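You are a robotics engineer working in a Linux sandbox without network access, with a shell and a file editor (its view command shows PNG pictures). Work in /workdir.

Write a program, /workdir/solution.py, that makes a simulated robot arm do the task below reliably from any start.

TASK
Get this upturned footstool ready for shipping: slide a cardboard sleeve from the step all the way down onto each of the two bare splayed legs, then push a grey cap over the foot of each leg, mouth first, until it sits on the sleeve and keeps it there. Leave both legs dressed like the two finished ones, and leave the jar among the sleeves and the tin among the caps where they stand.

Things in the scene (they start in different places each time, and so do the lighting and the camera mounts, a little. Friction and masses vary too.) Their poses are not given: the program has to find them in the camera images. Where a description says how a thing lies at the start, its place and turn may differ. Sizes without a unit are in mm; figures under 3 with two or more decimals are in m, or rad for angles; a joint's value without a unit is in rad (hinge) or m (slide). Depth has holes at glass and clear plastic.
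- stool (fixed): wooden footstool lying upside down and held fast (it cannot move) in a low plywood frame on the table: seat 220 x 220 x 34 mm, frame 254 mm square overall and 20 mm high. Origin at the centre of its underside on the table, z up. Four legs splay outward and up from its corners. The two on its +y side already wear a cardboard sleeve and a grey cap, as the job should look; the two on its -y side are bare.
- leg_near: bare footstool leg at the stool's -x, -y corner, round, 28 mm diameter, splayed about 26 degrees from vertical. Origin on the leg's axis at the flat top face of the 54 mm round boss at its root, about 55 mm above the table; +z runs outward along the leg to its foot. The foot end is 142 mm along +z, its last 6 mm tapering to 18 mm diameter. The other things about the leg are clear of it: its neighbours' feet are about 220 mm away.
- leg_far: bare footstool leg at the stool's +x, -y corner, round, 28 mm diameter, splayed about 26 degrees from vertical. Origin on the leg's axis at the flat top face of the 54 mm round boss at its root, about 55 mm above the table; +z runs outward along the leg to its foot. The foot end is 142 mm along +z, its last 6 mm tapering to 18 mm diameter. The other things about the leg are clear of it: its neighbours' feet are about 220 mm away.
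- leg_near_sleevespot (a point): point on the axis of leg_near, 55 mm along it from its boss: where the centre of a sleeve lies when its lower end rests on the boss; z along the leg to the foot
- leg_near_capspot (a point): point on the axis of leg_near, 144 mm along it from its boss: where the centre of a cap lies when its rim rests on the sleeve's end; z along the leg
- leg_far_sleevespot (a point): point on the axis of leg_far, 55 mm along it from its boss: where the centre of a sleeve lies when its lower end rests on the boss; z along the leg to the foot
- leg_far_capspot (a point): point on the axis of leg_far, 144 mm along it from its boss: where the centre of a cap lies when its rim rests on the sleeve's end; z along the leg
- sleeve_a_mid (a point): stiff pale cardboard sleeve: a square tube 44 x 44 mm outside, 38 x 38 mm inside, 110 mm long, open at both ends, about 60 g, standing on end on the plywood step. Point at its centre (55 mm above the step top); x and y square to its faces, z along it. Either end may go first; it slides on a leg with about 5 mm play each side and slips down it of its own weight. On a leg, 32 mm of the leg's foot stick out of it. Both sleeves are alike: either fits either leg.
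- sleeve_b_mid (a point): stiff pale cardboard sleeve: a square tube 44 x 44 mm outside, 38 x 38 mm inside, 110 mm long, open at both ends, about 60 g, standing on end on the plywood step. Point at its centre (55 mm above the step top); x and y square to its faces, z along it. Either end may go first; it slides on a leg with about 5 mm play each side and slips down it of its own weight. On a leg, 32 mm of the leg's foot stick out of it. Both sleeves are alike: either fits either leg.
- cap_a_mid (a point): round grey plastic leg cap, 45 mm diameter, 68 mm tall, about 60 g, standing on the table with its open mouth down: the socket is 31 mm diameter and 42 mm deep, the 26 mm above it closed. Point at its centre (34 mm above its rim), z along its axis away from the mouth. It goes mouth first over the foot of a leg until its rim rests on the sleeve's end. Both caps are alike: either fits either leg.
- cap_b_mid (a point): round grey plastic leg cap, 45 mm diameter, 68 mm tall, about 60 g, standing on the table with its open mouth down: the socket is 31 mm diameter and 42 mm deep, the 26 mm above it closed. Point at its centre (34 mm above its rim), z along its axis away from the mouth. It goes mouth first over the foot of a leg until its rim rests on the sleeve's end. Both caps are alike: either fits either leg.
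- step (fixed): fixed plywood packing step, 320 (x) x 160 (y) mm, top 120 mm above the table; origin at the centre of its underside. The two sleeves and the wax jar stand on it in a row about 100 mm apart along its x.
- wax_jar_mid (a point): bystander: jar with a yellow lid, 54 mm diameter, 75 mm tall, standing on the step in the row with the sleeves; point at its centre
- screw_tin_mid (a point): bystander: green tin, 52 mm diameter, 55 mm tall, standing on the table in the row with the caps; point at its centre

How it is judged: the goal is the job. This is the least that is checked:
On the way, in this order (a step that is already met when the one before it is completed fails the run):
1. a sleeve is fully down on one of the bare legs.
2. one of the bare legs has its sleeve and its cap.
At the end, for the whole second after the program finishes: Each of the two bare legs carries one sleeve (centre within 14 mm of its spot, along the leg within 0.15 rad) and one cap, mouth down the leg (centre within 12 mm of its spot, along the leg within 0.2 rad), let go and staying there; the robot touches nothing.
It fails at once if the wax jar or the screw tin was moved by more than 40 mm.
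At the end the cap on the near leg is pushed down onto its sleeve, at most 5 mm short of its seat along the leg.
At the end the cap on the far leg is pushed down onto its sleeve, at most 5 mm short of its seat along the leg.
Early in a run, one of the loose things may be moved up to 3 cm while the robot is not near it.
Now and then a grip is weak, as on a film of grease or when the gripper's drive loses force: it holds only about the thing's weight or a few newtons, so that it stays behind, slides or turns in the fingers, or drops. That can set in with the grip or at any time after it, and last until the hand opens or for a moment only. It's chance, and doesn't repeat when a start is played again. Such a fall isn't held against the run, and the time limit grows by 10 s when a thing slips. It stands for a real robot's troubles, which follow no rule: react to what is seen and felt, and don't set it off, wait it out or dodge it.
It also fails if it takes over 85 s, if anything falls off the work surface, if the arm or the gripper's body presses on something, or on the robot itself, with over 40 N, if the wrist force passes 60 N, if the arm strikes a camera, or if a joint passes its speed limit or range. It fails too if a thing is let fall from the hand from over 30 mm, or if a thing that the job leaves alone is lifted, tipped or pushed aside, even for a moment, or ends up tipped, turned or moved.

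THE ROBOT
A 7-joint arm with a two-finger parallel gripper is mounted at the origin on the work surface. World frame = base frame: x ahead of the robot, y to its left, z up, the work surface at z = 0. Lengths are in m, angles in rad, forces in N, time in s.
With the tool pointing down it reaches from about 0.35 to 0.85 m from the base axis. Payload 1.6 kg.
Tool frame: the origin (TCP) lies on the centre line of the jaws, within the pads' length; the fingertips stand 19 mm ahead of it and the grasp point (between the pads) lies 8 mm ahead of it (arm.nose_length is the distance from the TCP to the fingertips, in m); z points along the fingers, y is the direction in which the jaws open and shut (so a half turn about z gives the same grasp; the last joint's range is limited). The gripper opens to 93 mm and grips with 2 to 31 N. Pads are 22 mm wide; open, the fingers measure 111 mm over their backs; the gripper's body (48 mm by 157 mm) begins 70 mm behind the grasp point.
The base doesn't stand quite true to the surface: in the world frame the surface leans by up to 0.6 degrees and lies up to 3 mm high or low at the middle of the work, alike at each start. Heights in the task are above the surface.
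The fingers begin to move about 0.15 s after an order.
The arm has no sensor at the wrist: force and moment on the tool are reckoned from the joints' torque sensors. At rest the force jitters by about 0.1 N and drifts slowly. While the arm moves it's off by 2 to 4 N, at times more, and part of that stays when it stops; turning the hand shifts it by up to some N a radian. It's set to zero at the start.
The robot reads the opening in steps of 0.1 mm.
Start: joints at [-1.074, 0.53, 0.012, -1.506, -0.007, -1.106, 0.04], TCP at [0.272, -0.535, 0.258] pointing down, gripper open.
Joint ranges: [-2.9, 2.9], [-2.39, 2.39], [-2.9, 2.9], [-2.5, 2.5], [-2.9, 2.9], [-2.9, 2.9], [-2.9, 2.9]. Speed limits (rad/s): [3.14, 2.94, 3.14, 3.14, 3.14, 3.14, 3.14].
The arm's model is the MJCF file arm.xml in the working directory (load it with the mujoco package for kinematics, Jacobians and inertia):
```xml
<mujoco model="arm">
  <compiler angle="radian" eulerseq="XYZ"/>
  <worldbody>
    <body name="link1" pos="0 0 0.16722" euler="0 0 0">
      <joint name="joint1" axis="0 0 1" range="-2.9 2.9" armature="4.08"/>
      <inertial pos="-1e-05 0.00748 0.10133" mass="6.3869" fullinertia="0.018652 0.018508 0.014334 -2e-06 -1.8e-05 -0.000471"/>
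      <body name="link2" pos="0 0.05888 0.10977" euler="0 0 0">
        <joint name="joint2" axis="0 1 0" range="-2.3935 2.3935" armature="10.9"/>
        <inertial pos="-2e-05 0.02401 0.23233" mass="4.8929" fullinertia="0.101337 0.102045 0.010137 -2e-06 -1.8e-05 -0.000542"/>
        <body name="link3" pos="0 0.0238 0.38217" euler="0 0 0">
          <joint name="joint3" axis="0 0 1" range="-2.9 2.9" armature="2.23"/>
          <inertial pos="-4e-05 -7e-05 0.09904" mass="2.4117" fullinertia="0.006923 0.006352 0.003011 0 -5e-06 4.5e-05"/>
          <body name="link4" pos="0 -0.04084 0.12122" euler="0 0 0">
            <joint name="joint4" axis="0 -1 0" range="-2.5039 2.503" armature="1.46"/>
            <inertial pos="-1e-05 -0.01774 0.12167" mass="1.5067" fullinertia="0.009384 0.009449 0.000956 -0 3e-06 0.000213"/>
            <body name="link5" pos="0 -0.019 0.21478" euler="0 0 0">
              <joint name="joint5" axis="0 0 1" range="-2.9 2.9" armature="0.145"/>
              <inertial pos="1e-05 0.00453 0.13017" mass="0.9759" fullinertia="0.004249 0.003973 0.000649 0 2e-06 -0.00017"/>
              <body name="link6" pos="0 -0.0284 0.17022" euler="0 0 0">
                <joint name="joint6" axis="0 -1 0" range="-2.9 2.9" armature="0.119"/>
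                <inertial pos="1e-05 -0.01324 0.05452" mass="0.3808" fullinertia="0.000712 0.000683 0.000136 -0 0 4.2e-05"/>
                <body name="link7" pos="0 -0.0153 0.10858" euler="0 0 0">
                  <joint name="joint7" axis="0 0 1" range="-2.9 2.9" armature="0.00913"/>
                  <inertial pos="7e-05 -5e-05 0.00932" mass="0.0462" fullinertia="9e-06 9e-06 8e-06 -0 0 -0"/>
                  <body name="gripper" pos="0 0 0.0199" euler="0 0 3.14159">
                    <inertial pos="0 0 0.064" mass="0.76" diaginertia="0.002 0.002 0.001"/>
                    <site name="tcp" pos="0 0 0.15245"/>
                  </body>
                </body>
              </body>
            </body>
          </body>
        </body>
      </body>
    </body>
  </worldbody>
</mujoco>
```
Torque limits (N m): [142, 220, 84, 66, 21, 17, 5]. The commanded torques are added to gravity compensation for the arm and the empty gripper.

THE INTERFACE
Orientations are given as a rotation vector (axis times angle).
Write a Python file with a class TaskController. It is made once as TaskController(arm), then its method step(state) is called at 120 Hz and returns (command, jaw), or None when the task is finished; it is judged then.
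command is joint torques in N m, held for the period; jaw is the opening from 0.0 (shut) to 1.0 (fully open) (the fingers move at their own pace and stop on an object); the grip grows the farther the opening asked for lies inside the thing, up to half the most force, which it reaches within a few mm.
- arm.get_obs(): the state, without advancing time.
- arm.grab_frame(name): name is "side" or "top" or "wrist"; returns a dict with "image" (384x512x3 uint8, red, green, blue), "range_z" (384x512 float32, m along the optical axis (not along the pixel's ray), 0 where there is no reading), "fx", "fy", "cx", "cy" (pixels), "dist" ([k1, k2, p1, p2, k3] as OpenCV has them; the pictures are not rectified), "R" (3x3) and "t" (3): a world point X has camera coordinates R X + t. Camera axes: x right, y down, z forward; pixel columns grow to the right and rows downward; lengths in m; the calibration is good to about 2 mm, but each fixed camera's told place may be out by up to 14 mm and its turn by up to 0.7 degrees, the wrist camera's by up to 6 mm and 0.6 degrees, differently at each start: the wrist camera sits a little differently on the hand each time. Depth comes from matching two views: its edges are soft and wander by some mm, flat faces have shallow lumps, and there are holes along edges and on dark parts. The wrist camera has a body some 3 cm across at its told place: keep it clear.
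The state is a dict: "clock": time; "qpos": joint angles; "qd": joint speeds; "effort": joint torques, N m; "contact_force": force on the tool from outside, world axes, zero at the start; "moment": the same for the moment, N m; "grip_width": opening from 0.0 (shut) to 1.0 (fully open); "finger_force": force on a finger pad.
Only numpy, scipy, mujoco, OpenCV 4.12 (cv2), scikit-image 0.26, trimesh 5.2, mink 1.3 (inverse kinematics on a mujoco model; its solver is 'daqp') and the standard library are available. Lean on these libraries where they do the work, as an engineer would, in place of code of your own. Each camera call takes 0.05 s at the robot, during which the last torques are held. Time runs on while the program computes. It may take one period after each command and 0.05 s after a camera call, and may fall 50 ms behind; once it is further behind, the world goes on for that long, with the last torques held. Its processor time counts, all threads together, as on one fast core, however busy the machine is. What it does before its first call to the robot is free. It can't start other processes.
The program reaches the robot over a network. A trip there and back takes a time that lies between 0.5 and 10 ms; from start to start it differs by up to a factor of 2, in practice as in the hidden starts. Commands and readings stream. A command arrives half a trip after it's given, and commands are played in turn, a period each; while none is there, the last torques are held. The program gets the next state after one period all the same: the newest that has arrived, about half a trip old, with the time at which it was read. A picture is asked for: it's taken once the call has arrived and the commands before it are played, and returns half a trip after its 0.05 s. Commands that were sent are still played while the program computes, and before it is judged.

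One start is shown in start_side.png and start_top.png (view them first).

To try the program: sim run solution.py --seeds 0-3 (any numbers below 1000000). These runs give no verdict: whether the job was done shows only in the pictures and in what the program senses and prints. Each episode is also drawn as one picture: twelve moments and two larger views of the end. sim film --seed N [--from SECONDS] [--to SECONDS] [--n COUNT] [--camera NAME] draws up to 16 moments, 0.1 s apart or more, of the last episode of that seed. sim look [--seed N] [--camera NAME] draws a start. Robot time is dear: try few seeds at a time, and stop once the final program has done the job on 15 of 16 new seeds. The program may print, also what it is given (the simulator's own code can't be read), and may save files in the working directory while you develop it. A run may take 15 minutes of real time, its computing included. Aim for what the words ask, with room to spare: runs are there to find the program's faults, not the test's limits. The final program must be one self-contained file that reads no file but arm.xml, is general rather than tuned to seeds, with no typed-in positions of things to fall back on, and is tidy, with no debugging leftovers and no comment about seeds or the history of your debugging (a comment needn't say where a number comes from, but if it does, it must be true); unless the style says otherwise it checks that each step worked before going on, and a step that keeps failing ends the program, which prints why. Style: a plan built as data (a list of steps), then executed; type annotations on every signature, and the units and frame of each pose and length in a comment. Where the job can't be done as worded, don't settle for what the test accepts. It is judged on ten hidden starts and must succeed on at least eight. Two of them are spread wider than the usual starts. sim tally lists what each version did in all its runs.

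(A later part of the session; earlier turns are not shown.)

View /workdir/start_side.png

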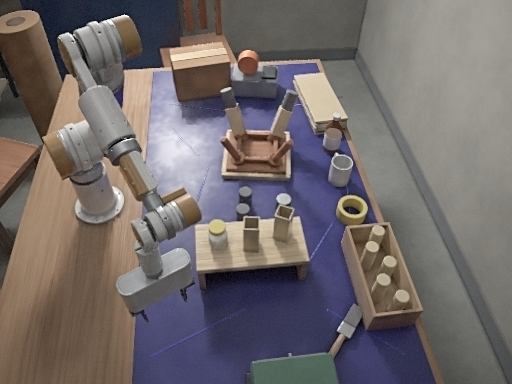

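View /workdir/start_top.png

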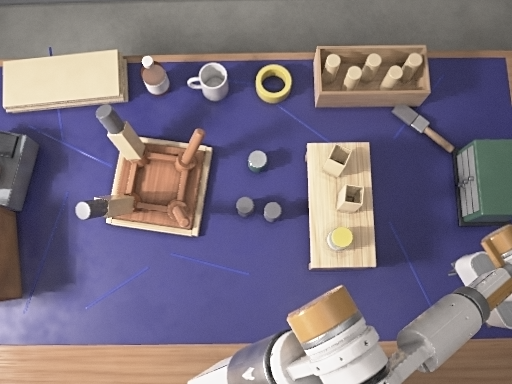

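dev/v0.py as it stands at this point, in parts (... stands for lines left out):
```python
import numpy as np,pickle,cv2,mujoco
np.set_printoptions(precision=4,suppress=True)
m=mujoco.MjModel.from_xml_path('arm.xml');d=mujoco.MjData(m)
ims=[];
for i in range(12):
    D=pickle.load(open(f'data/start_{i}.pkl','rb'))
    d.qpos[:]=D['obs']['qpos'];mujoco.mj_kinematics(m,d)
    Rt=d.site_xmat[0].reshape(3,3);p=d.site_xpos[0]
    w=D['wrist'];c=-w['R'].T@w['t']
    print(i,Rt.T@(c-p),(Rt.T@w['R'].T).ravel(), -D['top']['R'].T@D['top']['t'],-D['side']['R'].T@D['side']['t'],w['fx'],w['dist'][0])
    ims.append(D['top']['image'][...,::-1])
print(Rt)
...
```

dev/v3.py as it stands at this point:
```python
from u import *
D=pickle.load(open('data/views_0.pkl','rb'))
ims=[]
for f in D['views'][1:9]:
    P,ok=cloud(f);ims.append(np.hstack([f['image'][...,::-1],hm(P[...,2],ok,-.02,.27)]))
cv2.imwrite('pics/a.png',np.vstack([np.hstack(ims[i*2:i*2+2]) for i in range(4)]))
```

```bash
cd /workdir; cat > solution.py <<'E'
"""Dress the two bare legs of an upturned footstool, each with a sleeve and then a cap.

The top camera gives the rough layout. Three wrist pictures of the bare legs then give both the
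legs and the wrist camera's true mount. Every part is found with the wrist camera, measured again
in the fingers, slid on under a force guard and looked at once more after it is let go.

Units are m, rad, N and s throughout. A Pose is a 4x4 transform. The frames are:
  world   the robot's base: x ahead, y left, z up
  tool    origin at the TCP, z along the fingers, y along the jaws' travel, x toward the camera
  camera  x right, y down, z forward
  part    origin at its centre, z along it from the end that goes on first to the trailing end
  leg     origin at the centre of the foot's end, z outward along the leg, x up its slope
"""
from __future__ import annotations

import itertools
from collections import Counter
from collections.abc import Callable, Generator, Sequence
from dataclasses import dataclass
from functools import partial
from typing import Any

import cv2
import mink
import mujoco
import numpy as np
import trimesh
from scipy import ndimage
from scipy.interpolate import CubicSpline
from scipy.optimize import least_squares
from scipy.spatial import cKDTree
from scipy.spatial.transform import Rotation
from skimage.feature import peak_local_max

Array = np.ndarray
Pose = np.ndarray
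Command = tuple[Array, float]  # joint torques (N m), jaw opening (0..1)
Motion = Generator[Command, None, Any]  # yields one command per period

PERIOD = 1 / 120  # s
UP = np.array([0.0, 0.0, 1.0])  # world

# The things on the table; heights are above the table.
STEP_SIZE = np.array([0.320, 0.160])  # m, long and short side
STEP_HEIGHT = 0.120  # m
STOOL_HALF_WIDTH = 0.127  # m, of its frame
STOOL_RAIL_HEIGHT = 0.056  # m, of the rails between the bosses
FOOT_SPREAD = 0.114  # m, from the stool's centre to a foot along its x and along its y
FOOT_HEIGHT = 0.183  # m
LEG_SPLAY = np.radians(26)  # rad from vertical
LEG_LENGTH = 0.142  # m, boss to foot
LEG_RADIUS = 0.014  # m
FOOT_RADIUS = 0.009  # m, at the end of the taper
FOOT_TAPER = 0.006  # m, along the leg
CEILING = 0.260  # m, world z that clears everything in the work area

# The gripper, in the tool frame.
JAW_TRAVEL = 0.093  # m
JAW_NARROW = 0.058  # m, opening with which a part is approached
JAW_RELEASE = 0.070  # m, opening with which a part is let go
GRASP_POINT = np.array([0.0, 0.0, 0.008])  # m
FINGERTIP = 0.019  # m along z
PALM = -0.062  # m along z, where the gripper's body begins


class Failed(Exception):
    """A step did not do its work; the message says why."""


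class Dropped(Failed):
    """The part is no longer between the fingers."""


# ---------------------------------------------------------------------------------- geometry

def make_pose(position: Sequence[float] | Array = (0, 0, 0), axes: str = "z",
              angles: Sequence[float] = (0,)) -> Pose:
    """Pose at a position (m), turned by Euler angles (rad; axes as scipy names them)."""
    pose = np.eye(4)
    pose[:3, :3] = Rotation.from_euler(axes, np.squeeze(angles)).as_matrix()
    pose[:3, 3] = position
    return pose


def shifted(pose: Pose, offset: Array) -> Pose:
    """The pose moved by an offset (m) given in its parent frame."""
    moved = pose.copy()
    moved[:3, 3] += offset
    return moved


def to_parent(pose: Pose, points: Array) -> Array:
    """Points (m) given in the pose's frame, expressed in its parent frame."""
    return points @ pose[:3, :3].T + pose[:3, 3]


def to_local(pose: Pose, points: Array) -> Array:
    """Points (m) given in the pose's parent frame, expressed in its own."""
    return (points - pose[:3, 3]) @ pose[:3, :3]


def axis_angle(first: Pose, second: Pose) -> float:
    """Angle (rad) between the z axes of two poses in one frame."""
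    return float(np.arccos(np.clip(first[:3, 2] @ second[:3, 2], -1, 1)))


def pose_grid(turns: Sequence[Pose], positions: Array) -> Array:
    """Every turn at every position (m, in the turns' parent frame), as an N x 4 x 4 array."""
    poses = np.repeat(np.array(turns), len(positions), axis=0)
    poses[:, :3, 3] += np.tile(positions, (len(turns), 1))
    return poses


def lattice(*axes: Sequence[float] | Array) -> Array:
    """All combinations of the given coordinates, one point per row."""
    return np.stack(np.meshgrid(*axes, indexing="ij"), axis=-1).reshape(-1, len(axes))


def thinned(points: Array, count: int) -> Array:
    """At most `count` of the points, evenly picked."""
    return points[::len(points) // count + 1]


def upright_tool(yaw: float, lean: float) -> Pose:
    """Tool pointing down (world), its x at `yaw`, its back leaning toward its x (both rad)."""
    return make_pose(axes="ZXY", angles=(yaw, np.pi, -lean))


def split_turn(tool: Pose) -> tuple[float, Array]:
    """A tool pose (world) as a yaw and a tilt vector (rad).

    The yaw is the one within half a turn of the tool's bearing from the base, so that yaws can
    be interpolated without winding the last joint past its stop.
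    """
    axis = np.cross(-UP, tool[:3, 2])
    tilt = axis / np.sinc(np.arccos(np.clip(-tool[2, 2], -1, 1)) / np.pi)
    heading = Rotation.from_rotvec(-tilt).apply(tool[:3, 0])
    bearing = np.arctan2(tool[1, 3], tool[0, 3])
    yaw = np.arctan2(heading[1], heading[0])
    return bearing + (yaw - bearing + np.pi) % (2 * np.pi) - np.pi, tilt


def between(start: Pose, end: Pose, share: float) -> Pose:
    """The tool pose (world) a share of the way along a straight move."""
    (yaw0, tilt0), (yaw1, tilt1) = split_turn(start), split_turn(end)
    pose = upright_tool(yaw0 + share * (yaw1 - yaw0), 0.0)
    pose[:3, :3] = Rotation.from_rotvec(tilt0 + share * (tilt1 - tilt0)).as_matrix() @ pose[:3, :3]
    return shifted(pose, start[:3, 3] + share * (end[:3, 3] - start[:3, 3]))


@dataclass(frozen=True)
class HeightMap:
    """The highest point over each cell of a square of the table (world frame, m)."""

    corner: Array  # x, y of cell (0, 0)
    cell: float
    heights: Array  # indexed [x, y]; zero where there is no point

    @classmethod
    def of(cls, points: Array, centre: Array, reach: float, cell: float) -> HeightMap:
        size = int(2 * reach / cell) + 1
        index = np.rint((points[:, :2] - centre[:2] + reach) / cell).astype(int)
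        inside = ((index >= 0) & (index < size)).all(axis=1)
        heights = np.zeros((size, size), np.float32)
        np.maximum.at(heights, tuple(index[inside].T), points[inside, 2].astype(np.float32))
        return cls(centre[:2] - reach, cell, heights)

    def index(self, points: Array) -> tuple[Array, ...]:
        index = np.rint((points[..., :2] - self.corner) / self.cell).astype(int)
        return tuple(np.moveaxis(index.clip(0, len(self.heights) - 1), -1, 0))

    def places(self, index: Array) -> Array:
        """World points on top of the cells with the given N x 2 indices."""
        return np.c_[self.corner + index * self.cell, self.heights[tuple(index.T)]]

    def grown(self, radius: float) -> Array:
        """The heights with everything widened by a radius (m)."""
        size = 2 * round(radius / self.cell) + 1
        return cv2.dilate(self.heights, cv2.getStructuringElement(cv2.MORPH_ELLIPSE, (size, size)))


# ------------------------------------------------------------------------------------- parts

@dataclass(frozen=True, eq=False)
class Part:
    """A kind of part: its size (m) and points (m) on its surface in the part frame."""

    name: str
    length: float
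    width: float
    seat: float  # m from the boss to its centre when it is on
    square: bool
    push: float  # N with which it is pressed home
    points: Array
    normals: Array
    area: float  # m^2

    @classmethod
    def revolved(cls, name: str, profile: list[tuple[float, float]], seat: float, square: bool,
                 push: float) -> Part:
        """Build a part from its outline: (half width, z) pairs in m, in the part frame."""
        outline = np.array(profile)
        mesh = trimesh.creation.revolve(outline * [np.sqrt(2) if square else 1, 1],
                                        sections=4 if square else 48)
        mesh.apply_transform(make_pose(angles=[np.pi / 4]))
        points, faces = trimesh.sample.sample_surface(mesh, 12000, seed=0)
        half_width, half_length = outline.max(axis=0)
        return cls(name, 2 * half_length, 2 * half_width, seat, square, push,
                   np.array(points), mesh.face_normals[faces], mesh.area)

    def rolls(self, count: int) -> Array:
        """Turns (rad) about its z that look different: `count` for a square part, else one."""
        return np.arange(count if self.square else 1) * np.pi / 2 / count

    def covers(self, pose: Pose, points: Array, margin: float) -> Array:
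        """Which points (m, in the pose's parent frame) lie within a margin (m) of its hull."""
        local = to_local(pose, points)
        across = np.linalg.norm(local[:, :2], ord=np.inf if self.square else 2, axis=1)
        return (across < self.width / 2 + margin) & (abs(local[:, 2]) < self.length / 2 + margin)

    def seated(self, roll: float, short: float = 0.0) -> Pose:
        """Its pose in the leg frame, turned by `roll` (rad), `short` (m) of its seat."""
        return make_pose((0, 0, self.seat - LEG_LENGTH + short), angles=[roll])

    @property
    def stroke(self) -> float:
        """How far (m) it slides from meeting the foot to its seat."""
        return LEG_LENGTH - self.seat + self.length / 2


SLEEVE = Part.revolved(
    "sleeve", [(0.019, -0.055), (0.022, -0.055), (0.022, 0.055), (0.019, 0.055), (0.019, -0.055)],
    seat=0.055, square=True, push=7.0)
CAP = Part.revolved(
    "cap", [(0, 0.008), (0.0155, 0.008), (0.0155, -0.034), (0.0225, -0.034), (0.0225, 0.034),
            (0, 0.034)],
    seat=0.144, square=False, push=12.0)


# ------------------------------------------------------------------------------------ vision

class View:
    """One rectified picture; `pose` is the camera in the world, `depth` is NaN where unsure."""

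    def __init__(self, frame: dict[str, Any], correction: Pose, scale: float) -> None:
        """`correction` (told camera frame) and `scale` put the told calibration right."""
        self.focal = np.array([frame["fx"], frame["fy"]], np.float32)  # pixels
        self.centre = np.array([frame["cx"], frame["cy"]], np.float32)  # pixels
        told = np.eye(4)
        told[:3, :3], told[:3, 3] = frame["R"], frame["t"]
        self.pose = np.linalg.inv(told) @ correction

        raw = frame["range_z"]
        rows, columns = raw.shape
        matrix = np.array([[frame["fx"], 0, frame["cx"]], [0, frame["fy"], frame["cy"]], [0, 0, 1]])
        maps = cv2.initUndistortRectifyMap(matrix, np.asarray(frame["dist"]), None, matrix,
                                           (columns, rows), cv2.CV_32FC1)
        self.image = cv2.remap(frame["image"], *maps, cv2.INTER_LINEAR)
        depth = cv2.remap(np.where(raw > 0, raw, cv2.medianBlur(raw, 3)), *maps, cv2.INTER_LINEAR)
        jump = cv2.morphologyEx(depth, cv2.MORPH_GRADIENT, np.ones((3, 3), np.uint8))
        self.depth = np.where(jump < 0.03 * depth, depth * np.float32(scale), np.nan)
        x = (np.arange(columns) - self.centre[0]) / self.focal[0] * self.depth
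        y = (np.arange(rows)[:, None] - self.centre[1]) / self.focal[1] * self.depth
        self.points = to_parent(self.pose, np.dstack([x, y, self.depth]))  # world, m
        self.valid = np.isfinite(self.depth)

    def probe(self, points: Array) -> tuple[Array, tuple[Array, Array]]:
        """How far (m) the seen surface lies behind world points (NaN: unseen), and their pixels."""
        local = to_local(self.pose.astype(np.float32), points)
        ahead = np.maximum(local[..., 2], 1e-3)
        column, row = (np.rint(local[..., k] / ahead * self.focal[k] + self.centre[k]).astype(int)
                       for k in (0, 1))
        pixel = row.clip(0, self.depth.shape[0] - 1), column.clip(0, self.depth.shape[1] - 1)
        inside = (pixel[0] == row) & (pixel[1] == column)
        return np.where(inside, self.depth[pixel] - ahead, np.nan), pixel

    def hand_mask(self, tool: Pose) -> Array:
        """Pixels on or beside the empty gripper, given the tool's pose in the world."""
        hand = to_local(tool, self.points)[..., 2] < FINGERTIP + 0.012
        return cv2.dilate(hand.astype(np.uint8), np.ones((9, 9), np.uint8)) > 0


@dataclass(frozen=True)
class Match:
    """How well a part at a pose (world) explains a picture; areas in m^2 as the camera sees them."""

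    pose: Pose
    seen: float  # surface found where the pose puts it
    missing: float  # surface the camera looks straight through

    @property
    def score(self) -> float:
        return self.seen - 1.5 * self.missing

    @property
    def sound(self) -> bool:
        return self.seen > 8e-4 and self.missing < 0.2 * self.seen


# Which of a part's shifts (0-2) and turns (3-5), in its own frame, a fit may change.
STANDING, GRIPPED, FREE = [0, 1, 2, 5], [0, 2, 4], [0, 1, 2, 3, 4, 5]


def evidence(part: Part, poses: Array, view: View, mask: Array, samples: int,
             tolerance: float) -> tuple[Array, Array]:
    """Seen and missing area (m^2) for N poses (world); only masked pixels count as seen."""
    poses = poses.astype(np.float32)
    turns = poses[:, :3, :3].transpose(0, 2, 1)
    points = part.points[:samples].astype(np.float32) @ turns + poses[:, None, :3, 3]
    normals = part.normals[:samples].astype(np.float32) @ turns
    sight = view.pose[:3, 3].astype(np.float32) - points
    facing = np.einsum("nsk,nsk->ns", normals, sight) / np.linalg.norm(sight, axis=-1)
    gap, pixel = view.probe(points)
    gap = gap * facing
    area = np.where(facing > 0.15, facing, 0) * part.area / samples
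    return ((area * ((abs(gap) < tolerance) & mask[pixel])).sum(axis=1),
            (area * (gap > tolerance)).sum(axis=1))


def refine(part: Part, pose: Pose, view: View, cloud: Array, freedom: list[int]) -> Pose:
    """Fit the side of a part that faces the camera to a cloud (world, m), from a nearby pose."""
    cloud = thinned(cloud[part.covers(pose, cloud, 0.012)], 900)
    sight = to_local(pose, view.pose[:3, 3]) - part.points
    facing = np.einsum("nk,nk->n", part.normals, sight) > 0.05 * np.linalg.norm(sight, axis=1)
    surface, normals = part.points[facing], part.normals[facing]
    tree = cKDTree(surface, balanced_tree=False)
    damping = np.diag([1, 1, 1, 1e-3, 1e-3, 1e-3])[np.ix_(freedom, freedom)]
    for gate in np.geomspace(0.010, 0.004, 9):  # m
        local = to_local(pose, cloud)
        distance, nearest = tree.query(local, distance_upper_bound=gate)
        near = np.isfinite(distance)
        local, distance, nearest = local[near], distance[near, None], nearest[near]
        offset = local - surface[nearest]
        direction = np.where(distance > 0.0025, offset / (distance + 1e-9), normals[nearest])
        error = np.einsum("nk,nk->n", offset, direction)
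        jacobian = np.c_[direction, np.cross(local, direction)][:, freedom]
        weighted = jacobian.T / (1 + (3 * error / gate) ** 2)
        change = np.zeros(6)
        change[freedom] = np.linalg.solve(weighted @ jacobian + damping, weighted @ error)
        pose = pose @ make_pose(change[:3], "xyz", change[3:])
    return pose


def best_match(part: Part, guesses: Array, view: View, mask: Array, freedom: list[int],
               tries: int) -> Match:
    """Refine the `tries` likeliest of N guessed poses (world) and return the best."""
    seen, missing = evidence(part, guesses, view, mask, 200, 0.005)
    scores = seen - 1.5 * missing
    cloud = view.points[mask & view.valid]
    matches = []
    for _ in range(tries):
        guess = guesses[scores.argmax()]
        alike = ((np.linalg.norm(guesses[:, :3, 3] - guess[:3, 3], axis=1) < 0.015)
                 & (guesses[:, :3, 2] @ guess[:3, 2] > 0.9))
        scores[alike] = -np.inf
        pose = refine(part, guess, view, cloud, freedom)
        seen, missing = evidence(part, pose[None], view, mask, 3000, 0.0025)
        matches.append(Match(pose, seen[0], missing[0]))
    return max(matches, key=lambda match: match.score)


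def fit_plane(points: Array) -> Array:
    """(a, b, c) of the plane z = a x + b y + c (m) on which most of the points lie."""
    terms = np.c_[points[:, :2], np.ones(len(points))]
    return least_squares(lambda plane: terms @ plane - points[:, 2], np.zeros(3),
                         loss="cauchy", f_scale=0.004).x


def height_above(plane: Array, points: Array) -> Array:
    """Height (m) of world points over a plane from fit_plane."""
    return points[..., 2] - points[..., :2] @ plane[:2] - plane[2]


def leg_pose(foot: Array, splay: float, bearing: float) -> Pose:
    """Leg frame in the world, from its foot (m) and how far and which way it leans (rad)."""
    return make_pose(foot, "ZYZ", (bearing, splay, np.pi))


def leg_distance(leg: Pose, points: Array) -> Array:
    """Signed distance (m) of world points from a bare leg; infinite beyond its shaft."""
    local = to_local(leg, points)
    across, along = np.hypot(local[:, 0], local[:, 1]), local[:, 2]
    slope = np.arctan2(LEG_RADIUS - FOOT_RADIUS, FOOT_TAPER)
    taper = (across - FOOT_RADIUS) * np.cos(slope) + along * np.sin(slope)
    return np.maximum.reduce([across - LEG_RADIUS, along, taper])


def stool_legs(stool: Pose) -> dict[str, Pose]:
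    """Nominal leg frames (world) of a stool at a pose (world), the bare ones first."""
    corners = {"near": (-1, -1), "far": (1, -1), "near finished": (-1, 1), "far finished": (1, 1)}
    return {name: stool @ leg_pose(np.array([x * FOOT_SPREAD, y * FOOT_SPREAD, FOOT_HEIGHT]),
                                   LEG_SPLAY, np.arctan2(y, x))
            for name, (x, y) in corners.items()}


def find_stool(relief: HeightMap) -> Pose:
    """The stool's pose (world), from the four peaks its legs make in a height map."""
    peaks = relief.places(peak_local_max(ndimage.gaussian_filter(relief.heights, 1.0),
                                         min_distance=8, threshold_abs=0.14))
    peaks = peaks[peaks[:, 2] < CEILING]
    dressed = CAP.seat + CAP.length / 2 - LEG_LENGTH  # m by which a cap tops the foot
    tops = np.array([to_parent(leg, UP * (dressed if "finished" in name else 0))
                     for name, leg in stool_legs(np.eye(4)).items()])
    tree, best, stool = cKDTree(peaks), 0.035, None
    for first, second in itertools.permutations(peaks, 2):
        turn = make_pose(angles=[np.arctan2(*(second - first)[1::-1])])
        guess = to_parent(turn, tops)
        guess += ((first + second) / 2 - guess[2:].mean(axis=0)) * (1 - UP)
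        distance, nearest = tree.query(guess)
        if distance.max() < best:
            best = distance.max()
            stool = shifted(turn, (peaks[nearest] - to_parent(turn, tops)).mean(axis=0) * (1 - UP))
    if stool is None:
        raise Failed("the top camera does not show the stool")
    return stool


def find_step(relief: HeightMap) -> Pose:
    """The step's pose (world): the patch at its height that has its size."""
    level = (relief.heights > STEP_HEIGHT - 0.02) & (relief.heights < CEILING)
    labels, count = ndimage.label(ndimage.binary_opening(level, iterations=2))
    for label in range(1, count + 1):
        patch = relief.places(np.argwhere(labels == label))[:, :2].astype(np.float32)
        centre, size, angle = cv2.minAreaRect(patch)
        if abs(np.sort(size)[::-1] - STEP_SIZE).max() < 0.03:
            return make_pose((*centre, 0), angles=[np.radians(angle + 90 * (size[1] > size[0]))])
    raise Failed("the top camera does not show the step")


def calibrate(views: list[View], legs: list[Pose]) -> tuple[Pose, float, Array, list[Pose]]:
    """Make wrist pictures of the table and the bare legs agree with one another.

    Takes rough leg frames (world). Returns the camera's correction (told camera frame), its depth
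    scale, the table's plane (world) and the leg frames (world).
    """
    clouds = [to_local(view.pose, view.points[view.valid]) for view in views]  # camera frames
    spread = np.r_[[0.004] * 3, [0.007] * 3, 0.005]  # to be expected of shift, turn and scale
    values = np.zeros(10)  # the seven above, the plane, then five for each leg
    tall = np.vstack([view.points[view.points[..., 2] > FOOT_HEIGHT - 0.015] for view in views])
    tall = tall[tall[:, 2] < FOOT_HEIGHT + 0.02]
    for leg in legs:
        foot = tall[np.linalg.norm(tall - leg[:3, 3], axis=1) < 0.055]
        if len(foot) < 100:
            raise Failed("the wrist camera does not show both bare feet")
        values = np.r_[values, np.median(foot, axis=0) + 0.008 * leg[:3, 2], LEG_SPLAY,
                       np.arctan2(leg[1, 2], leg[0, 2])]

    def cameras(values: Array) -> list[Array]:
        mount = make_pose(values[:3], "xyz", values[3:6]) @ np.diag([1 + values[6]] * 3 + [1])
        return [view.pose @ mount for view in views]

    def frames(values: Array) -> list[Pose]:
        return [leg_pose(row[:3], *row[3:]) for row in values[10:].reshape(-1, 5)]

    def errors(values: Array, groups: list[list[Array]]) -> Array:
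        table, *shafts = (np.vstack([to_parent(*pair) for pair in zip(cameras(values), group)])
                          for group in groups)
        return np.concatenate([height_above(values[7:10], table), values[:7] / spread * 0.001,
                               *map(leg_distance, frames(values), shafts)])

    for gate in (0.014, 0.006, 0.003):  # m
        groups: list[list[Array]] = [[] for _ in range(1 + len(legs))]
        for camera, cloud in zip(cameras(values), clouds):
            world = to_parent(camera, cloud)
            groups[0].append(thinned(cloud[abs(height_above(values[7:10], world)) < gate], 300))
            high = world[:, 2] > STOOL_RAIL_HEIGHT + 0.025
            for group, leg in zip(groups[1:], frames(values)):
                group.append(thinned(cloud[high][abs(leg_distance(leg, world[high])) < gate], 400))
        fit = least_squares(errors, values, args=(groups,), loss="soft_l1", f_scale=0.001,
                            x_scale="jac", max_nfev=6)
        values = fit.x
    if np.any(abs(values[:7]) > 4 * spread) or np.any(abs(values[13::5] - LEG_SPLAY) > 0.05):
        raise Failed("the pictures of the legs do not agree")
    return make_pose(values[:3], "xyz", values[3:6]), 1 + values[6], values[7:10], frames(values)


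class Scene:
    """What is known of the table and the things on it; all in the world frame, m."""

    def __init__(self, top: View) -> None:
        self.top_error = np.zeros(3)  # what must be added to the top camera's points
        self.table = np.zeros(3)  # plane, as from fit_plane
        self.first_relief = relief = self.relief(top)
        self.stool, self.step = find_stool(relief), find_step(relief)
        self.legs = stool_legs(self.stool)
        solid = relief.places(np.argwhere(relief.heights > 0.03))
        self.obstacles = solid[solid[:, 2] < CEILING]
        self.spots = self.first_spots(top)  # for each kind of part, where to look, likeliest first

    def relief(self, top: View) -> HeightMap:
        """Height map of the arm's reach from a picture of the top camera."""
        points = top.points[top.valid] + self.top_error
        reach = (points[:, 0] > 0.2) & (np.hypot(points[:, 0], points[:, 1]) < 0.9)
        points = points[reach]
        table = fit_plane(thinned(points[abs(points[:, 2]) < 0.04], 1500))
        points[:, 2] = height_above(table, points)
        raw = HeightMap.of(points, np.zeros(2), 0.9, 0.004)
        return HeightMap(raw.corner, raw.cell, ndimage.grey_closing(raw.heights, size=3))

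    def lumps(self, relief: HeightMap, rise: Array) -> Array:
        """Tops of the part-sized lumps in `rise` (m, on the relief's cells), off fixed things."""
        cells = np.argwhere(rise > 0.012)
        places = relief.places(cells)
        keep = cells[(places[:, 2] < CEILING) & ~self.fixed(places, 0.012)]
        loose = np.zeros_like(rise)
        loose[tuple(keep.T)] = rise[tuple(keep.T)]
        smooth = ndimage.gaussian_filter(loose, 0.014 / relief.cell)
        peaks = peak_local_max(smooth, min_distance=8, threshold_abs=0.012)
        return np.c_[relief.places(peaks)[:, :2], relief.grown(0.016)[tuple(peaks.T)]]

    def first_spots(self, top: View) -> dict[Part, list[Array]]:
        """Sleeves are sought on the step, caps between it and the stool; coloured things last."""
        spots = self.lumps(self.first_relief, self.first_relief.heights)
        hue, saturation, _ = cv2.split(cv2.cvtColor(top.image, cv2.COLOR_RGB2HSV))
        yellow_or_green = top.points[top.valid & (hue > 23) & (hue < 95) & (saturation > 90)]
        middle = (self.stool[:3, 3] + self.step[:3, 3]) / 2

        def doubt(spot: Array) -> float:
            coloured = np.linalg.norm(yellow_or_green[:, :2] - spot[:2], axis=1) < 0.028
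            return np.linalg.norm((spot - middle)[:2]) + 0.004 * min(coloured.sum(), 30)

        on_step = self.over_step(spots, 0.0)
        return {SLEEVE: sorted(spots[on_step], key=doubt)[:3],
                CAP: sorted(spots[~on_step & (spots[:, 2] < STEP_HEIGHT)], key=doubt)[:4]}

    def add_changes(self, top: View) -> None:
        """Put whatever has appeared since the first picture at the head of the places to look."""
        relief = self.relief(top)
        first = self.first_relief
        before = first.grown(0.004)[first.index(
            relief.places(np.argwhere(relief.heights > -1)))].reshape(relief.heights.shape)
        new = list(self.lumps(relief, relief.heights - before))
        self.spots = {part: new + spots for part, spots in self.spots.items()}

    def anchor(self, table: Array, near: Pose, far: Pose) -> None:
        """Take over the measured table and bare legs, and shift what the top camera gave to suit."""
        along = far[:3, 3] - near[:3, 3]
        turn = make_pose(angles=[np.arctan2(along[1], along[0])])
        centre = (near[:3, 3] + far[:3, 3]) / 2 + FOOT_SPREAD * turn[:3, 1]
        centre[2] -= height_above(table, centre)
        self.top_error = (centre - self.stool[:3, 3]) * (1 - UP)
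        self.table, self.stool = table, shifted(turn, centre)
        self.legs = stool_legs(self.stool) | {"near": near, "far": far}
        self.step = shifted(self.step, self.top_error)
        self.obstacles = self.obstacles + self.top_error
        self.spots = {part: [spot + self.top_error for spot in spots]
                      for part, spots in self.spots.items()}
        first = self.first_relief
        self.first_relief = HeightMap(first.corner + self.top_error[:2], first.cell, first.heights)

    def over_step(self, points: Array, margin: float) -> Array:
        return (abs(to_local(self.step, points)[:, :2]) < STEP_SIZE / 2 + margin).all(axis=1)

    def fixed(self, points: Array, margin: float) -> Array:
        """Which points belong to the table, the step, the stool or what is on its legs."""
        height = height_above(self.table, points) - margin
        over_stool = (abs(to_local(self.stool, points)[:, :2]) < STOOL_HALF_WIDTH + margin).all(1)
        fixed = ((height < 0) | (self.over_step(points, 0.015) & (height < STEP_HEIGHT))
                 | (over_stool & (height < STOOL_RAIL_HEIGHT)))
        for leg in self.legs.values():
            local = to_local(leg, points)
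            fixed |= (np.hypot(local[:, 0], local[:, 1]) < 0.030 + margin) & (local[:, 2] < 0.06)
        return fixed

    def loose_mask(self, view: View, spot: Array) -> Array:
        """Pixels of loose things around a spot."""
        mask = np.linalg.norm(view.points - spot, axis=-1) < 0.16
        mask[mask] = ~self.fixed(view.points[mask], 0.005)
        return mask

    def absorb(self, view: View, tool: Pose) -> None:
        """Replace the obstacles that a wrist picture, taken at a tool pose, looks at or through."""
        gap, _ = view.probe(self.obstacles)
        usable = ndimage.binary_erosion(view.valid & ~view.hand_mask(tool))
        points = view.points[::2, ::2][usable[::2, ::2]]
        points = points[(points[:, 2] < CEILING) & (height_above(self.table, points) > 0.006)]
        self.obstacles = np.vstack([self.obstacles[~(gap > -0.015)], points])

    def recognise(self, part: Part, view: View, mask: Array, spot: Array) -> Match | None:
        """Find a part near a spot: standing mouth down if possible, else however it has fallen."""
        relief = HeightMap.of(view.points[mask], spot, 0.1, 0.003)
        offsets = np.linspace(-0.049, 0.049, 15)
        places = spot + lattice(offsets, offsets, [0.0])
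        stands = [make_pose(angles=[roll]) for roll in part.rolls(6)]
        lies = [make_pose(axes="ZY", angles=(yaw, pitch))
                for yaw in np.radians(np.arange(0, 180 if part.square else 360, 20))
                for pitch in np.radians([65, 90, 115])]
        for turns, reach, below, freedom, tries in ((stands, 0.024, part.length / 2, STANDING, 2),
                                                    (lies, 0.006, part.width / 2, FREE, 6)):
            places[:, 2] = relief.grown(reach)[relief.index(places)] - below
            possible = places[height_above(self.table, places) > below - 0.006]
            if len(possible):
                match = best_match(part, pose_grid(turns, possible), view, mask, freedom, tries)
                lowest = height_above(self.table, to_parent(match.pose, part.points)).min()
                if match.sound and lowest > -0.005:
                    return match
        return None

    def clearances(self, part: Part, pose: Pose, hands: Array) -> Array:
        """Room (m) left by each of N sets of hand points that come straight down to a part."""
        others = self.obstacles[~part.covers(pose, self.obstacles, 0.007)]
        relief = HeightMap.of(others, pose[:3, 3], 0.26, 0.002)
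        index, above_table = relief.index(hands), height_above(self.table, hands).min(axis=1)
        margins = np.array([0.002, 0.004, 0.006, 0.010, 0.014])
        clear = [(above_table > min(margin, 0.004))
                 & ((hands[..., 2] - margin > relief.grown(margin)[index])
                    | (relief.grown(margin)[index] == 0)).all(axis=1) for margin in margins]
        return (np.array(clear) * margins[:, None]).max(axis=0)


# ------------------------------------------------------------------------------------- robot

@dataclass(frozen=True)
class Pace:
    speed: float  # m/s, peak, of the TCP
    acceleration: float  # m/s^2, peak
    turn_rate: float  # rad/s, peak, of any joint


BRISK = Pace(0.65, 2.5, 2.2)
LADEN = Pace(0.45, 1.3, 1.6)
CAREFUL = Pace(0.14, 0.7, 0.8)
CREEP = Pace(0.03, 0.3, 0.4)


class Robot:
    """Kinematics, joint servo, straight moves and the gripper."""

    BANDWIDTH = 25.0  # rad/s
    DRY_FRICTION = np.array([2.0, 2.3, 1.0, 1.0, 0.22, 0.22, 0.058])  # N m
    VISCOUS_FRICTION = np.array([1.4, 0.75, 0.6, 0.6, 0.09, 0.09, 0.145])  # N m s/rad
    TRIM_LIMIT = np.array([3.0, 4.5, 1.5, 2.5, 0.4, 0.5, 0.1])  # N m, on the integral term
    CRASH_FORCE = 28.0  # N of change in the tool force that stops any move

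    def __init__(self, arm: Any) -> None:
        self.model = mujoco.MjModel.from_xml_path("arm.xml")
        self.model.opt.gravity[:] = 0  # the robot compensates gravity itself
        self.model.jnt_range[:] += [0.08, -0.08]
        self.model.jnt_range[3, 1] = -0.25  # elbow bent
        self.model.jnt_range[5, 1] = -0.12  # wrist bent
        self.data = mujoco.MjData(self.model)
        self.solver = mink.Configuration(self.model)
        self.reach = mink.FrameTask("tcp", "site", 1.0, 0.3, lm_damping=0.1)
        self.posture = mink.PostureTask(self.model, cost=[0, 0, 0.1, 0, 0, 0, 0])
        self.posture.set_target(np.zeros(7))
        self.limits = [mink.ConfigurationLimit(self.model)]
        self.arm = arm
        self.state: dict[str, Any] = arm.get_obs()
        self.target = np.array(self.state["qpos"])  # joint angles that the servo holds
        self.home = self.target.copy()
        self.trim = np.zeros(7)  # N m
        self.jaw = JAW_TRAVEL  # m, opening asked for

    @property
    def opening(self) -> float:
        """Distance (m) between the pads."""
        return self.state["grip_width"] * JAW_TRAVEL

    @property
    def tool(self) -> Pose:
        """Where the tool is (world)."""
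        return self.forward(self.state["qpos"])

    def forward(self, joints: Array) -> Pose:
        self.solver.update(joints)
        return self.solver.get_transform_frame_to_world("tcp", "site").as_matrix()

    def inverse(self, tool: Pose, seed: Array | None = None) -> Array | None:
        """Joint angles for a tool pose (world), or None if it is out of reach."""
        if seed is None:
            bearing = np.arctan2(tool[1, 3], tool[0, 3])
            seed = np.r_[bearing, self.home[1:6], bearing - split_turn(tool)[0]]
        self.solver.update(seed.clip(*self.model.jnt_range.T))
        self.reach.set_target(mink.SE3.from_matrix(tool))
        for _ in range(30):
            change = mink.solve_ik(self.solver, [self.reach, self.posture], 1.0, "daqp",
                                   damping=1e-6, limits=self.limits)
            self.solver.integrate_inplace(change, 1.0)
            if abs(change).max() < 1e-4:
                break
        return self.solver.q.copy() if abs(self.reach.compute_error(self.solver)).max() < 5e-4 else None

    def servo(self, speed: Array, acceleration: Array) -> Command:
        """Computed torque toward the target, with friction feedforward and an integral term."""
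        error = self.target - self.state["qpos"]
        self.data.qpos[:], self.data.qvel[:] = self.state["qpos"], speed
        mujoco.mj_forward(self.model, self.data)
        spring, rest = np.zeros(7), np.zeros(7)
        mujoco.mj_mulM(self.model, self.data, spring, self.BANDWIDTH ** 2 * error)
        mujoco.mj_mulM(self.model, self.data, rest,
                       acceleration + 1.7 * self.BANDWIDTH * (speed - self.state["qd"]))
        self.trim = (self.trim + 4.0 * PERIOD * spring).clip(-self.TRIM_LIMIT, self.TRIM_LIMIT)
        friction = self.DRY_FRICTION * np.tanh(speed / 0.01) + self.VISCOUS_FRICTION * speed
        return spring + rest + self.data.qfrc_bias + friction + self.trim, self.jaw / JAW_TRAVEL

    def wait(self, seconds: float) -> Motion:
        for _ in range(round(seconds / PERIOD)):
            yield self.servo(np.zeros(7), np.zeros(7))

    def rest(self) -> Motion:
        """Settle, then leave a steady torque on, to stand still through pictures and thought."""
        yield from self.wait(0.1)
        yield 0.5 * self.trim, self.jaw / JAW_TRAVEL

    def set_jaw(self, opening: float) -> Motion:
        """Ask for an opening (m) and wait until the fingers have stopped."""
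        self.jaw = opening
        yield from self.wait(0.25)
        for _ in range(20):
            before = self.opening
            yield from self.wait(0.06)
            if abs(self.opening - before) < 4e-4:
                return

    def path(self, poses: Sequence[Pose], pace: Pace) -> Array:
        """Joint angles, a row per period, along straight tool moves (world) with rounded corners."""
        joints, legs = self.target, []
        start, clock, previous = self.forward(joints), 0.0, 0.0
        for end in poses:
            distance = np.linalg.norm(end[:3, 3] - start[:3, 3])
            if abs(end - start).max() < 2e-4:
                continue
            shares = np.linspace(0, 1, 4 + int(distance / 0.05))
            knots = [joints]
            for share in shares[1:]:
                joints = self.inverse(between(start, end, share), joints)
                if joints is None:
                    raise Failed(f"cannot reach {np.round(end[:3, 3], 3)}")
                knots.append(joints)
            spline = CubicSpline(shares, knots - knots[0])
            swing = abs(spline(shares, 1)).max()  # rad per unit share
            duration = max(1.875 * distance / pace.speed, np.sqrt(5.8 * distance / pace.acceleration),
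                           1.875 * swing / pace.turn_rate, np.sqrt(2 * swing / pace.turn_rate), 0.15)
            clock -= 0.35 * min(previous, duration)
            legs.append((clock, duration, spline))
            start, clock, previous = end, clock + duration, duration
        times = np.arange(-1, clock / PERIOD + 2) * PERIOD
        path = np.tile(self.target, (len(times), 1))
        for begin, duration, spline in legs:
            u = ((times - begin) / duration).clip(0, 1)
            path += spline(u ** 3 * (10 - 15 * u + 6 * u ** 2))  # minimum jerk
        return path

    def move(self, poses: Sequence[Pose], pace: Pace, press: float | None = None) -> Motion:
        """Go through tool poses (world). Stops and returns True if pushed back by `press` (N)."""
        path = self.path(poses, pace)
        speeds = np.gradient(path, PERIOD, axis=0)
        heading = poses[-1][:3, 3] - self.tool[:3, 3]
        heading /= np.linalg.norm(heading) + 1e-9
        unloaded, force = np.array(self.state["contact_force"]), np.zeros(3)
        for self.target, speed, acceleration in zip(path, speeds, np.gradient(speeds, PERIOD, axis=0)):
            yield self.servo(speed, acceleration)
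            force += 0.4 * (self.state["contact_force"] - unloaded - force)
            touched = press is not None and -force @ heading > press
            if touched or np.linalg.norm(force) > self.CRASH_FORCE:
                self.target, self.trim = np.array(self.state["qpos"]), np.zeros(7)
                yield from self.wait(0.1)
                if press is None:
                    raise Failed("the hand ran into something")
                return True
        return False


# -------------------------------------------------------------------------------------- task

@dataclass(frozen=True)
class Grasp:
    tool: Pose  # world
    hold: Pose  # the part in the tool frame
    roll: float  # rad about the leg with which the part will go on


@dataclass(frozen=True)
class Step:
    """One step of the plan, and the steps (by name) to resume from when it goes wrong."""

    name: str
    action: Callable[[], Motion]
    after_failure: str
    after_drop: str


def hand_points(camera: Array) -> Array:
    """Points (tool frame, m) over the hand opened to JAW_NARROW, its camera at `camera`."""
    half = JAW_NARROW / 2
    boxes = [((-0.024, -0.079, -0.135), (0.024, 0.079, PALM), 0.010),  # low corner, high, spacing
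             ((-0.05, -0.05, -0.22), (0.05, 0.05, -0.135), 0.020),
             (camera - 0.022, camera + 0.022, 0.011)]
    for side in (-1, 1):
        boxes += [((-0.011, side * half, -0.05), (0.011, side * (half + 0.009), FINGERTIP), 0.006),
                  ((-0.019, side * half, PALM), (0.019, side * (half + 0.03), -0.05), 0.010)]
    points = []
    for low, high, spacing in boxes:
        box = lattice(*(np.linspace(a, b, 2 + int(abs(b - a) / spacing)) for a, b in zip(low, high)))
        points.append(box[(np.isclose(box, low) | np.isclose(box, high)).any(axis=1)])
    return np.vstack(points)


class TaskController:
    MAX_FAILURES = 4  # of one step, before the program gives up
    STANDOFF = 0.018  # m between a part and the foot before it is slid on

    def __init__(self, arm: Any) -> None:
        self.robot = Robot(arm)
        self.correction, self.depth_scale = np.eye(4), 1.0  # of the wrist camera, see View
        self.mount = np.eye(4)  # the wrist camera in the tool frame
        self.scene: Scene
        self.grasp: Grasp  # as it was made
        self.hold = np.eye(4)  # the part in the tool frame, as last measured
        self.lost = False  # a part has fallen and the table has not been searched since
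        self.commands = self.execute(self.make_plan())

    def step(self, state: dict[str, Any]) -> Command | None:
        self.robot.state = state
        return next(self.commands, None)

    # ------------------------------------------------------------------------------ the plan

    def make_plan(self) -> list[Step]:
        plan = [Step(name, action, name, name)
                for name, action in (("survey", self.survey), ("measure legs", self.measure_legs))]
        for part, leg in itertools.product((SLEEVE, CAP), ("far", "near")):
            find, pick, carry, slide, check = (
                f"{verb} the {part.name} for the {leg} leg"
                for verb in ("find", "pick", "carry", "slide on", "check"))
            plan += [Step(find, partial(self.find, part, leg), find, find),
                     Step(pick, partial(self.pick, part), find, find),
                     Step(carry, partial(self.carry, part, leg), find, check),
                     Step(slide, partial(self.slide_on, part, leg), carry, check),
                     Step(check, partial(self.check, part, leg), find, find)]
        return plan

    def execute(self, plan: list[Step]) -> Motion:
        names = [step.name for step in plan]
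        failures: Counter[str] = Counter()
        index = 0
        while index < len(plan):
            step = plan[index]
            try:
                yield from step.action()
                index += 1
            except Failed as failure:
                self.say(f"{step.name}: {failure}")
                failures[step.name] += 1
                if failures[step.name] == self.MAX_FAILURES:
                    self.say(f"giving up: '{step.name}' keeps failing")
                    break
                dropped = isinstance(failure, Dropped)
                self.lost |= dropped
                index = names.index(step.after_drop if dropped else step.after_failure)
            yield from self.robot.wait(PERIOD)
        else:
            self.say("both legs are dressed")
        yield from self.robot.rest()

    def say(self, message: str) -> None:
        print(f"{self.robot.state['clock']:5.1f} s  {message}")

    # ----------------------------------------------------------------------------- the steps

    def survey(self) -> Motion:
        """Find the stool, the step and the loose things roughly."""
        wrist = yield from self.picture("wrist")
        self.mount = np.linalg.inv(self.robot.tool) @ wrist.pose
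        self.scene = Scene((yield from self.picture("top")))

    def measure_legs(self) -> Motion:
        """Look at the bare legs from three sides; this also calibrates the wrist camera."""
        legs = [self.scene.legs[name] for name in ("near", "far")]
        middle = np.mean([to_parent(leg, -0.03 * UP) for leg in legs], axis=0)
        heading = np.arctan2(self.scene.stool[1, 0], self.scene.stool[0, 0])
        views = []
        for yaw, lean in np.radians([(-60, 15), (90, -15), (90, 25)]):
            yield from self.travel(self.viewpoint(middle, heading + yaw, lean), BRISK)
            views.append((yield from self.picture("wrist")))
        self.correction, self.depth_scale, table, legs = calibrate(views, legs)
        self.mount = self.mount @ self.correction
        self.scene.anchor(table, *legs)

    def find(self, part: Part, leg: str) -> Motion:
        """Look at the likely spots until one holds such a part, and choose how to take it."""
        robot, scene = self.robot, self.scene
        robot.jaw = JAW_TRAVEL
        if self.lost or not scene.spots[part]:
            yield from self.travel(shifted(robot.forward(robot.home), 0.05 * UP), BRISK)
            scene.add_changes((yield from self.picture("top")))
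            self.lost = False
        while scene.spots[part]:
            spot = scene.spots[part].pop(0)
            match = yield from self.inspect(part, spot, np.pi / 4, 0.2)
            if match and not part.square and match.pose[2, 2] < 0.9:
                match = yield from self.inspect_ends(part, match.pose)
            if match:
                self.grasp = self.choose_grasp(part, match.pose, leg)
                scene.spots[part].insert(0, match.pose[:3, 3])
                return
        raise Failed(f"no {part.name} is to be seen")

    def pick(self, part: Part) -> Motion:
        """Take the part, raise it a little and make sure that it has come along."""
        robot, grasp = self.robot, self.grasp
        robot.jaw = JAW_NARROW
        yield from self.travel(shifted(grasp.tool, 0.075 * UP), BRISK)
        view = yield from self.picture("wrist")
        pose = grasp.tool @ grasp.hold
        mask = self.scene.loose_mask(view, pose[:3, 3]) & ~view.hand_mask(robot.tool)
        match = best_match(part, pose[None], view, mask, STANDING if pose[2, 2] > 0.99 else FREE, 1)
        if not match.sound:
            raise Failed(f"the {part.name} is not where it was seen")
        tool = shifted(grasp.tool, match.pose[:3, 3] - pose[:3, 3])
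        self.grasp, self.hold = Grasp(tool, grasp.hold, grasp.roll), grasp.hold
        try:
            if (yield from robot.move([shifted(tool, 0.04 * UP), tool], CAREFUL, press=8.0)):
                raise Failed("the hand touched something on the way down")
            yield from robot.set_jaw(0.0)
            if abs(robot.opening - part.width) > 0.004:
                raise Failed(f"the fingers closed to {robot.opening * 1e3:.0f} mm")
            yield from robot.move([shifted(tool, 0.018 * UP)], CAREFUL)
            slide, turn = yield from self.measure_hold(part)
            if slide > 0.005 or turn > 0.15:
                yield from robot.move([tool], CAREFUL, press=6.0)
                raise Failed(f"it slid {slide * 1e3:.0f} mm and turned {turn:.2f} rad in the fingers")
        except Failed as failure:
            yield from robot.set_jaw(JAW_NARROW)
            raise Failed(str(failure)) from None

    def carry(self, part: Part, leg: str) -> Motion:
        """Bring the part in line with the leg, allowing for how it now sits in the fingers."""
        short = part.stroke + self.STANDOFF
        try:
            if np.linalg.norm(self.tool_on_leg(part, leg, short)[:3, 3] - self.robot.tool[:3, 3]) > 0.05:
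                yield from self.travel(self.tool_on_leg(part, leg, short), LADEN, part)
            for _ in range(3):
                slide, turn = yield from self.measure_hold(part)
                if slide < 0.003 and turn < 0.05:
                    return
                self.say(f"the {part.name} slid {slide * 1e3:.0f} mm and turned {turn:.2f} rad")
                yield from self.robot.move([self.tool_on_leg(part, leg, short)], CAREFUL)
            raise Failed("it keeps moving in the fingers")
        except Dropped:
            raise
        except Failed:
            yield from self.put_back(part)
            raise

    def slide_on(self, part: Part, leg: str) -> Motion:
        """Slide the part over the foot, see that it is on, and press it home."""
        robot = self.robot
        on_leg = partial(self.tool_on_leg, part, leg)
        blocked = yield from robot.move([on_leg(part.stroke + 0.006), on_leg(part.stroke - 0.016)],
                                        CAREFUL, press=part.push + 3)
        yield from self.measure_hold(part)
        if blocked or not self.threaded(part, leg, robot.tool @ self.hold):
            away = self.scene.legs[leg][:3, 2] * (0.016 + self.STANDOFF)
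            yield from robot.move([shifted(robot.tool, away)], CAREFUL)
            raise Failed("it did not go over the foot")
        yield from self.press_home(part, leg)

    def check(self, part: Part, leg: str) -> Motion:
        """Let go, draw back and see that the part is down on its seat; press it again if not."""
        robot, frame = self.robot, self.scene.legs[leg]
        for _ in range(3):
            yield from robot.set_jaw(JAW_RELEASE)
            robot.jaw = JAW_TRAVEL
            tool = self.tool_on_leg(part, leg, 0.0, self.grasp.hold)
            rise = max(0.07, to_local(frame, robot.tool[:3, 3])[2] - to_local(frame, tool[:3, 3])[2])
            yield from robot.move([shifted(tool, rise * frame[:3, 2])], LADEN)
            view = yield from self.picture("wrist")
            self.scene.absorb(view, robot.tool)
            turns = [part.seated(roll) for roll in part.rolls(6)]
            sideways = [-0.005, 0.0, 0.005] if part.square else [0.0]
            places = lattice(sideways, sideways, np.arange(0, part.stroke, 0.004))
            match = best_match(part, frame @ pose_grid(turns, places), view,
                               ~view.hand_mask(robot.tool), FREE, 2)
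            if not (match.sound and self.threaded(part, leg, match.pose)):
                raise Dropped("it is not on the leg")
            short = self.shortfall(part, leg, match.pose)
            self.say(f"the {part.name} on the {leg} leg is {short * 1e3:.1f} mm from its seat")
            if short < 0.003:
                self.scene.spots[part].pop(0)
                self.lost = False
                return
            self.hold = self.grasp.hold
            yield from robot.move([self.tool_on_leg(part, leg, short)], CAREFUL, press=8.0)
            yield from robot.set_jaw(0.0)
            yield from self.press_home(part, leg)
        yield from robot.set_jaw(JAW_TRAVEL)
        raise Failed("it does not go down to its seat")

    # ------------------------------------------------------------------- what the steps share

    def picture(self, camera: str) -> Motion:
        """Stand still and return a View."""
        yield from self.robot.rest()
        calibration = (self.correction, self.depth_scale) if camera == "wrist" else (np.eye(4), 1.0)
        return View(self.robot.arm.grab_frame(camera), *calibration)

    def viewpoint(self, target: Array, yaw: float, lean: float) -> Pose:
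        """Tool pose (world) above the ceiling, the camera aimed at a target (world, m)."""
        tool = upright_tool(yaw, lean)
        camera = tool @ self.mount
        distance = max(0.25, (CEILING + FINGERTIP + camera[2, 3] - target[2]) / -camera[2, 2])
        return shifted(tool, target - distance * camera[:3, 2] - camera[:3, 3])

    def travel(self, goal: Pose, pace: Pace, load: Part | None = None) -> Motion:
        """Go up, across and down to a tool pose (world), the hand and its load over the ceiling."""
        underside = to_parent(self.hold, load.points) if load else FINGERTIP * UP[None]
        start = self.robot.forward(self.robot.target)
        high = [shifted(pose, max(0.0, CEILING - to_parent(pose, underside)[:, 2].min()) * UP)
                for pose in (start, goal)]
        yield from self.robot.move([*high, goal], pace)

    def inspect(self, part: Part, spot: Array, yaw: float, lean: float) -> Motion:
        """Look at a spot (world, m) from the given side (rad); returns a Match or None."""
        options = (self.viewpoint(spot, yaw + turn, lean) for turn in np.radians([0, 45, -45, 90, -90]))
        tool = next((tool for tool in options if self.robot.inverse(tool) is not None), None)
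        if tool is None:
            return None
        yield from self.travel(tool, BRISK)
        view = yield from self.picture("wrist")
        self.scene.absorb(view, self.robot.tool)
        mask = self.scene.loose_mask(view, spot) & ~view.hand_mask(self.robot.tool)
        return self.scene.recognise(part, view, mask, spot)

    def inspect_ends(self, part: Part, pose: Pose) -> Motion:
        """Look along a lying part (world pose) so that one end shows which way round it is."""
        axis = pose[:2, 2] * np.sign(pose[:2, 2] @ pose[:2, 3])
        return (yield from self.inspect(part, pose[:3, 3], np.arctan2(axis[1], axis[0]), 0.4))

    def choose_grasp(self, part: Part, pose: Pose, leg: str) -> Grasp:
        """The grasp of a part (world pose) with most room that can also put it on the leg."""
        robot = self.robot
        ends = [pose, pose @ make_pose(axes="x", angles=[np.pi])] if part.square else [pose]
        options = []
        for end, roll, tilt, depth in itertools.product(
                ends, np.radians(np.arange(0, 360, 90 if part.square else 15)),
                np.radians([0, 10, 20, 35, 50, 62, 75]), (0.022, 0.013)):
            hold = make_pose(GRASP_POINT, "YX", (tilt, np.pi)) @ make_pose(UP * (depth - part.length / 2))
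            tool = end @ make_pose(angles=[roll]) @ np.linalg.inv(hold)
            lean = np.arccos(np.clip(-tool[2, 2], -1, 1))
            if lean < np.radians(43):
                cost = (abs(tilt - 0.35) + 0.5 * lean + 20 * (0.022 - depth)
                        + 0.1 * abs(split_turn(tool)[0] - np.pi / 2))
                options.append((cost, tool, hold))
        if not options:
            raise Failed(f"the {part.name} lies so that it cannot be put on")
        hand = hand_points(self.mount[:3, 3])
        room = self.scene.clearances(part, pose, np.array([to_parent(tool, hand) for _, tool, _ in options]))
        costs = np.array([option[0] for option in options]) + 0.012 / (room + 1e-6)
        usable = [options[k][1:] for k in np.argsort(costs) if room[k] > 0]
        usable = usable[:12]

        # Corner up, as the finished sleeves are, if the arm can reach that.
        inward = self.scene.legs[leg][:3, 0] @ self.scene.stool[:3, 0] > 0
        for roll in np.radians([45, 25, 0]) * (1 if inward else -1):
            for tool, hold in usable:
                entry = self.scene.legs[leg] @ part.seated(roll, part.stroke + 0.02) @ np.linalg.inv(hold)
                needed = (shifted(entry, 0.07 * UP), entry, tool, shifted(tool, 0.16 * UP))
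                if all(robot.inverse(needed_pose) is not None for needed_pose in needed):
                    return Grasp(tool, hold, roll)
        raise Failed(f"there is no room to take the {part.name}")

    def measure_hold(self, part: Part) -> Motion:
        """Measure the part in the fingers; returns how far it has slid (m) and turned (rad)."""
        view = yield from self.picture("wrist")
        if self.robot.opening < part.width - 0.006:
            raise Dropped(f"the {part.name} has left the fingers")
        tool = self.robot.tool
        local = to_local(tool, view.points)
        mask = ((abs(local[..., 1]) < part.width / 2 - 0.002) & (local[..., 2] > PALM + 0.004)
                & (np.linalg.norm(local, axis=-1) < part.length + 0.02))
        turns = [make_pose(GRASP_POINT, "y", [turn]) @ shifted(self.hold, -GRASP_POINT)
                 for turn in np.radians(np.arange(-48, 49, 6))]
        places = lattice(np.linspace(-0.012, 0.012, 7), [0.0], np.linspace(-0.024, 0.036, 16))
        match = best_match(part, tool @ pose_grid(turns, places), view, mask, GRIPPED, 2)
        if not match.sound:
            raise Failed(f"the {part.name} cannot be made out in the fingers")
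        before, self.hold = self.hold, np.linalg.inv(tool) @ match.pose
        slide = np.linalg.norm(to_local(before, GRASP_POINT) - to_local(self.hold, GRASP_POINT))
        return slide, axis_angle(before, self.hold)

    def tool_on_leg(self, part: Part, leg: str, short: float, hold: Pose | None = None) -> Pose:
        """Tool pose (world) that holds the part on the leg's axis, `short` (m) of its seat."""
        return (self.scene.legs[leg] @ part.seated(self.grasp.roll, short)
                @ np.linalg.inv(self.hold if hold is None else hold))

    def shortfall(self, part: Part, leg: str, pose: Pose) -> float:
        """How far (m) a part at a pose (world) is from its seat, along the leg."""
        return to_local(self.scene.legs[leg], pose[:3, 3])[2] + LEG_LENGTH - part.seat

    def threaded(self, part: Part, leg: str, pose: Pose) -> bool:
        """Whether a part at a pose (world) has the leg inside it."""
        frame = self.scene.legs[leg]
        mouth = to_local(frame, to_parent(pose, -UP * part.length / 2))
        return mouth[2] < -0.008 and np.hypot(*mouth[:2]) < 0.012 and axis_angle(frame, pose) < 0.35

    def press_home(self, part: Part, leg: str) -> Motion:
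        """Slide a threaded part down until its seat pushes back."""
        on_leg = partial(self.tool_on_leg, part, leg)
        if self.shortfall(part, leg, self.robot.tool @ self.hold) > 0.008:
            yield from self.robot.move([on_leg(0.005)], CAREFUL, press=part.push + 3)
        yield from self.robot.move([on_leg(-0.005)], CREEP, press=part.push)

    def put_back(self, part: Part) -> Motion:
        """Set the part down where and as it was found, and let go."""
        place = self.grasp.tool @ self.grasp.hold
        yield from self.travel(shifted(self.grasp.tool, 0.04 * UP), LADEN, part)
        yield from self.measure_hold(part)
        tool = place @ np.linalg.inv(self.hold)
        yield from self.robot.move([shifted(tool, 0.015 * UP)], CAREFUL)
        yield from self.robot.move([shifted(tool, -0.002 * UP)], CREEP, press=6.0)
        yield from self.robot.set_jaw(JAW_NARROW)
E
cat > dev/t1.py <<'E'
import sys,time;sys.path.insert(0,'.')
import pickle,numpy as np,cv2
from solution import *
np.set_printoptions(precision=3,suppress=True,linewidth=160)
for p in (SLEEVE,CAP): print(p.length,p.width,p.area,p.stroke,(np.einsum('nk,nk->n',p.points,p.normals)>0).mean(),abs(p.points).max(0))
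ims=[]
for i in range(12):
    D=pickle.load(open(f'data/start_{i}.pkl','rb'))
    t=time.process_time();v=View(D['top'],np.eye(4),1.);t1=time.process_time();s=Scene(v);t2=time.process_time()
    print(i,round(t1-t,3),round(t2-t1,3),s.stool[:2,3],np.arctan2(s.stool[1,0],s.stool[0,0]).round(2),s.step[:2,3])
    im=v.image[...,::-1].copy()
    for P,c in((SLEEVE,(0,0,255)),(CAP,(0,255,0))):
        for k,sp in enumerate(s.spots[P]):
            _,(r,cc)=v.probe(sp[None]);cv2.putText(im,str(k),(cc[0]-5,r[0]+5),0,.5,c,2)
    for l in s.legs.values():
        _,(r,cc)=v.probe(l[None,:3,3]);cv2.circle(im,(cc[0],r[0]),3,(255,255,0),-1)
    ims.append(im[20:300])
cv2.imwrite('pics/a.png',np.vstack([np.hstack(ims[i*3:i*3+3]) for i in range(4)]))
E
python dev/t1.py
```

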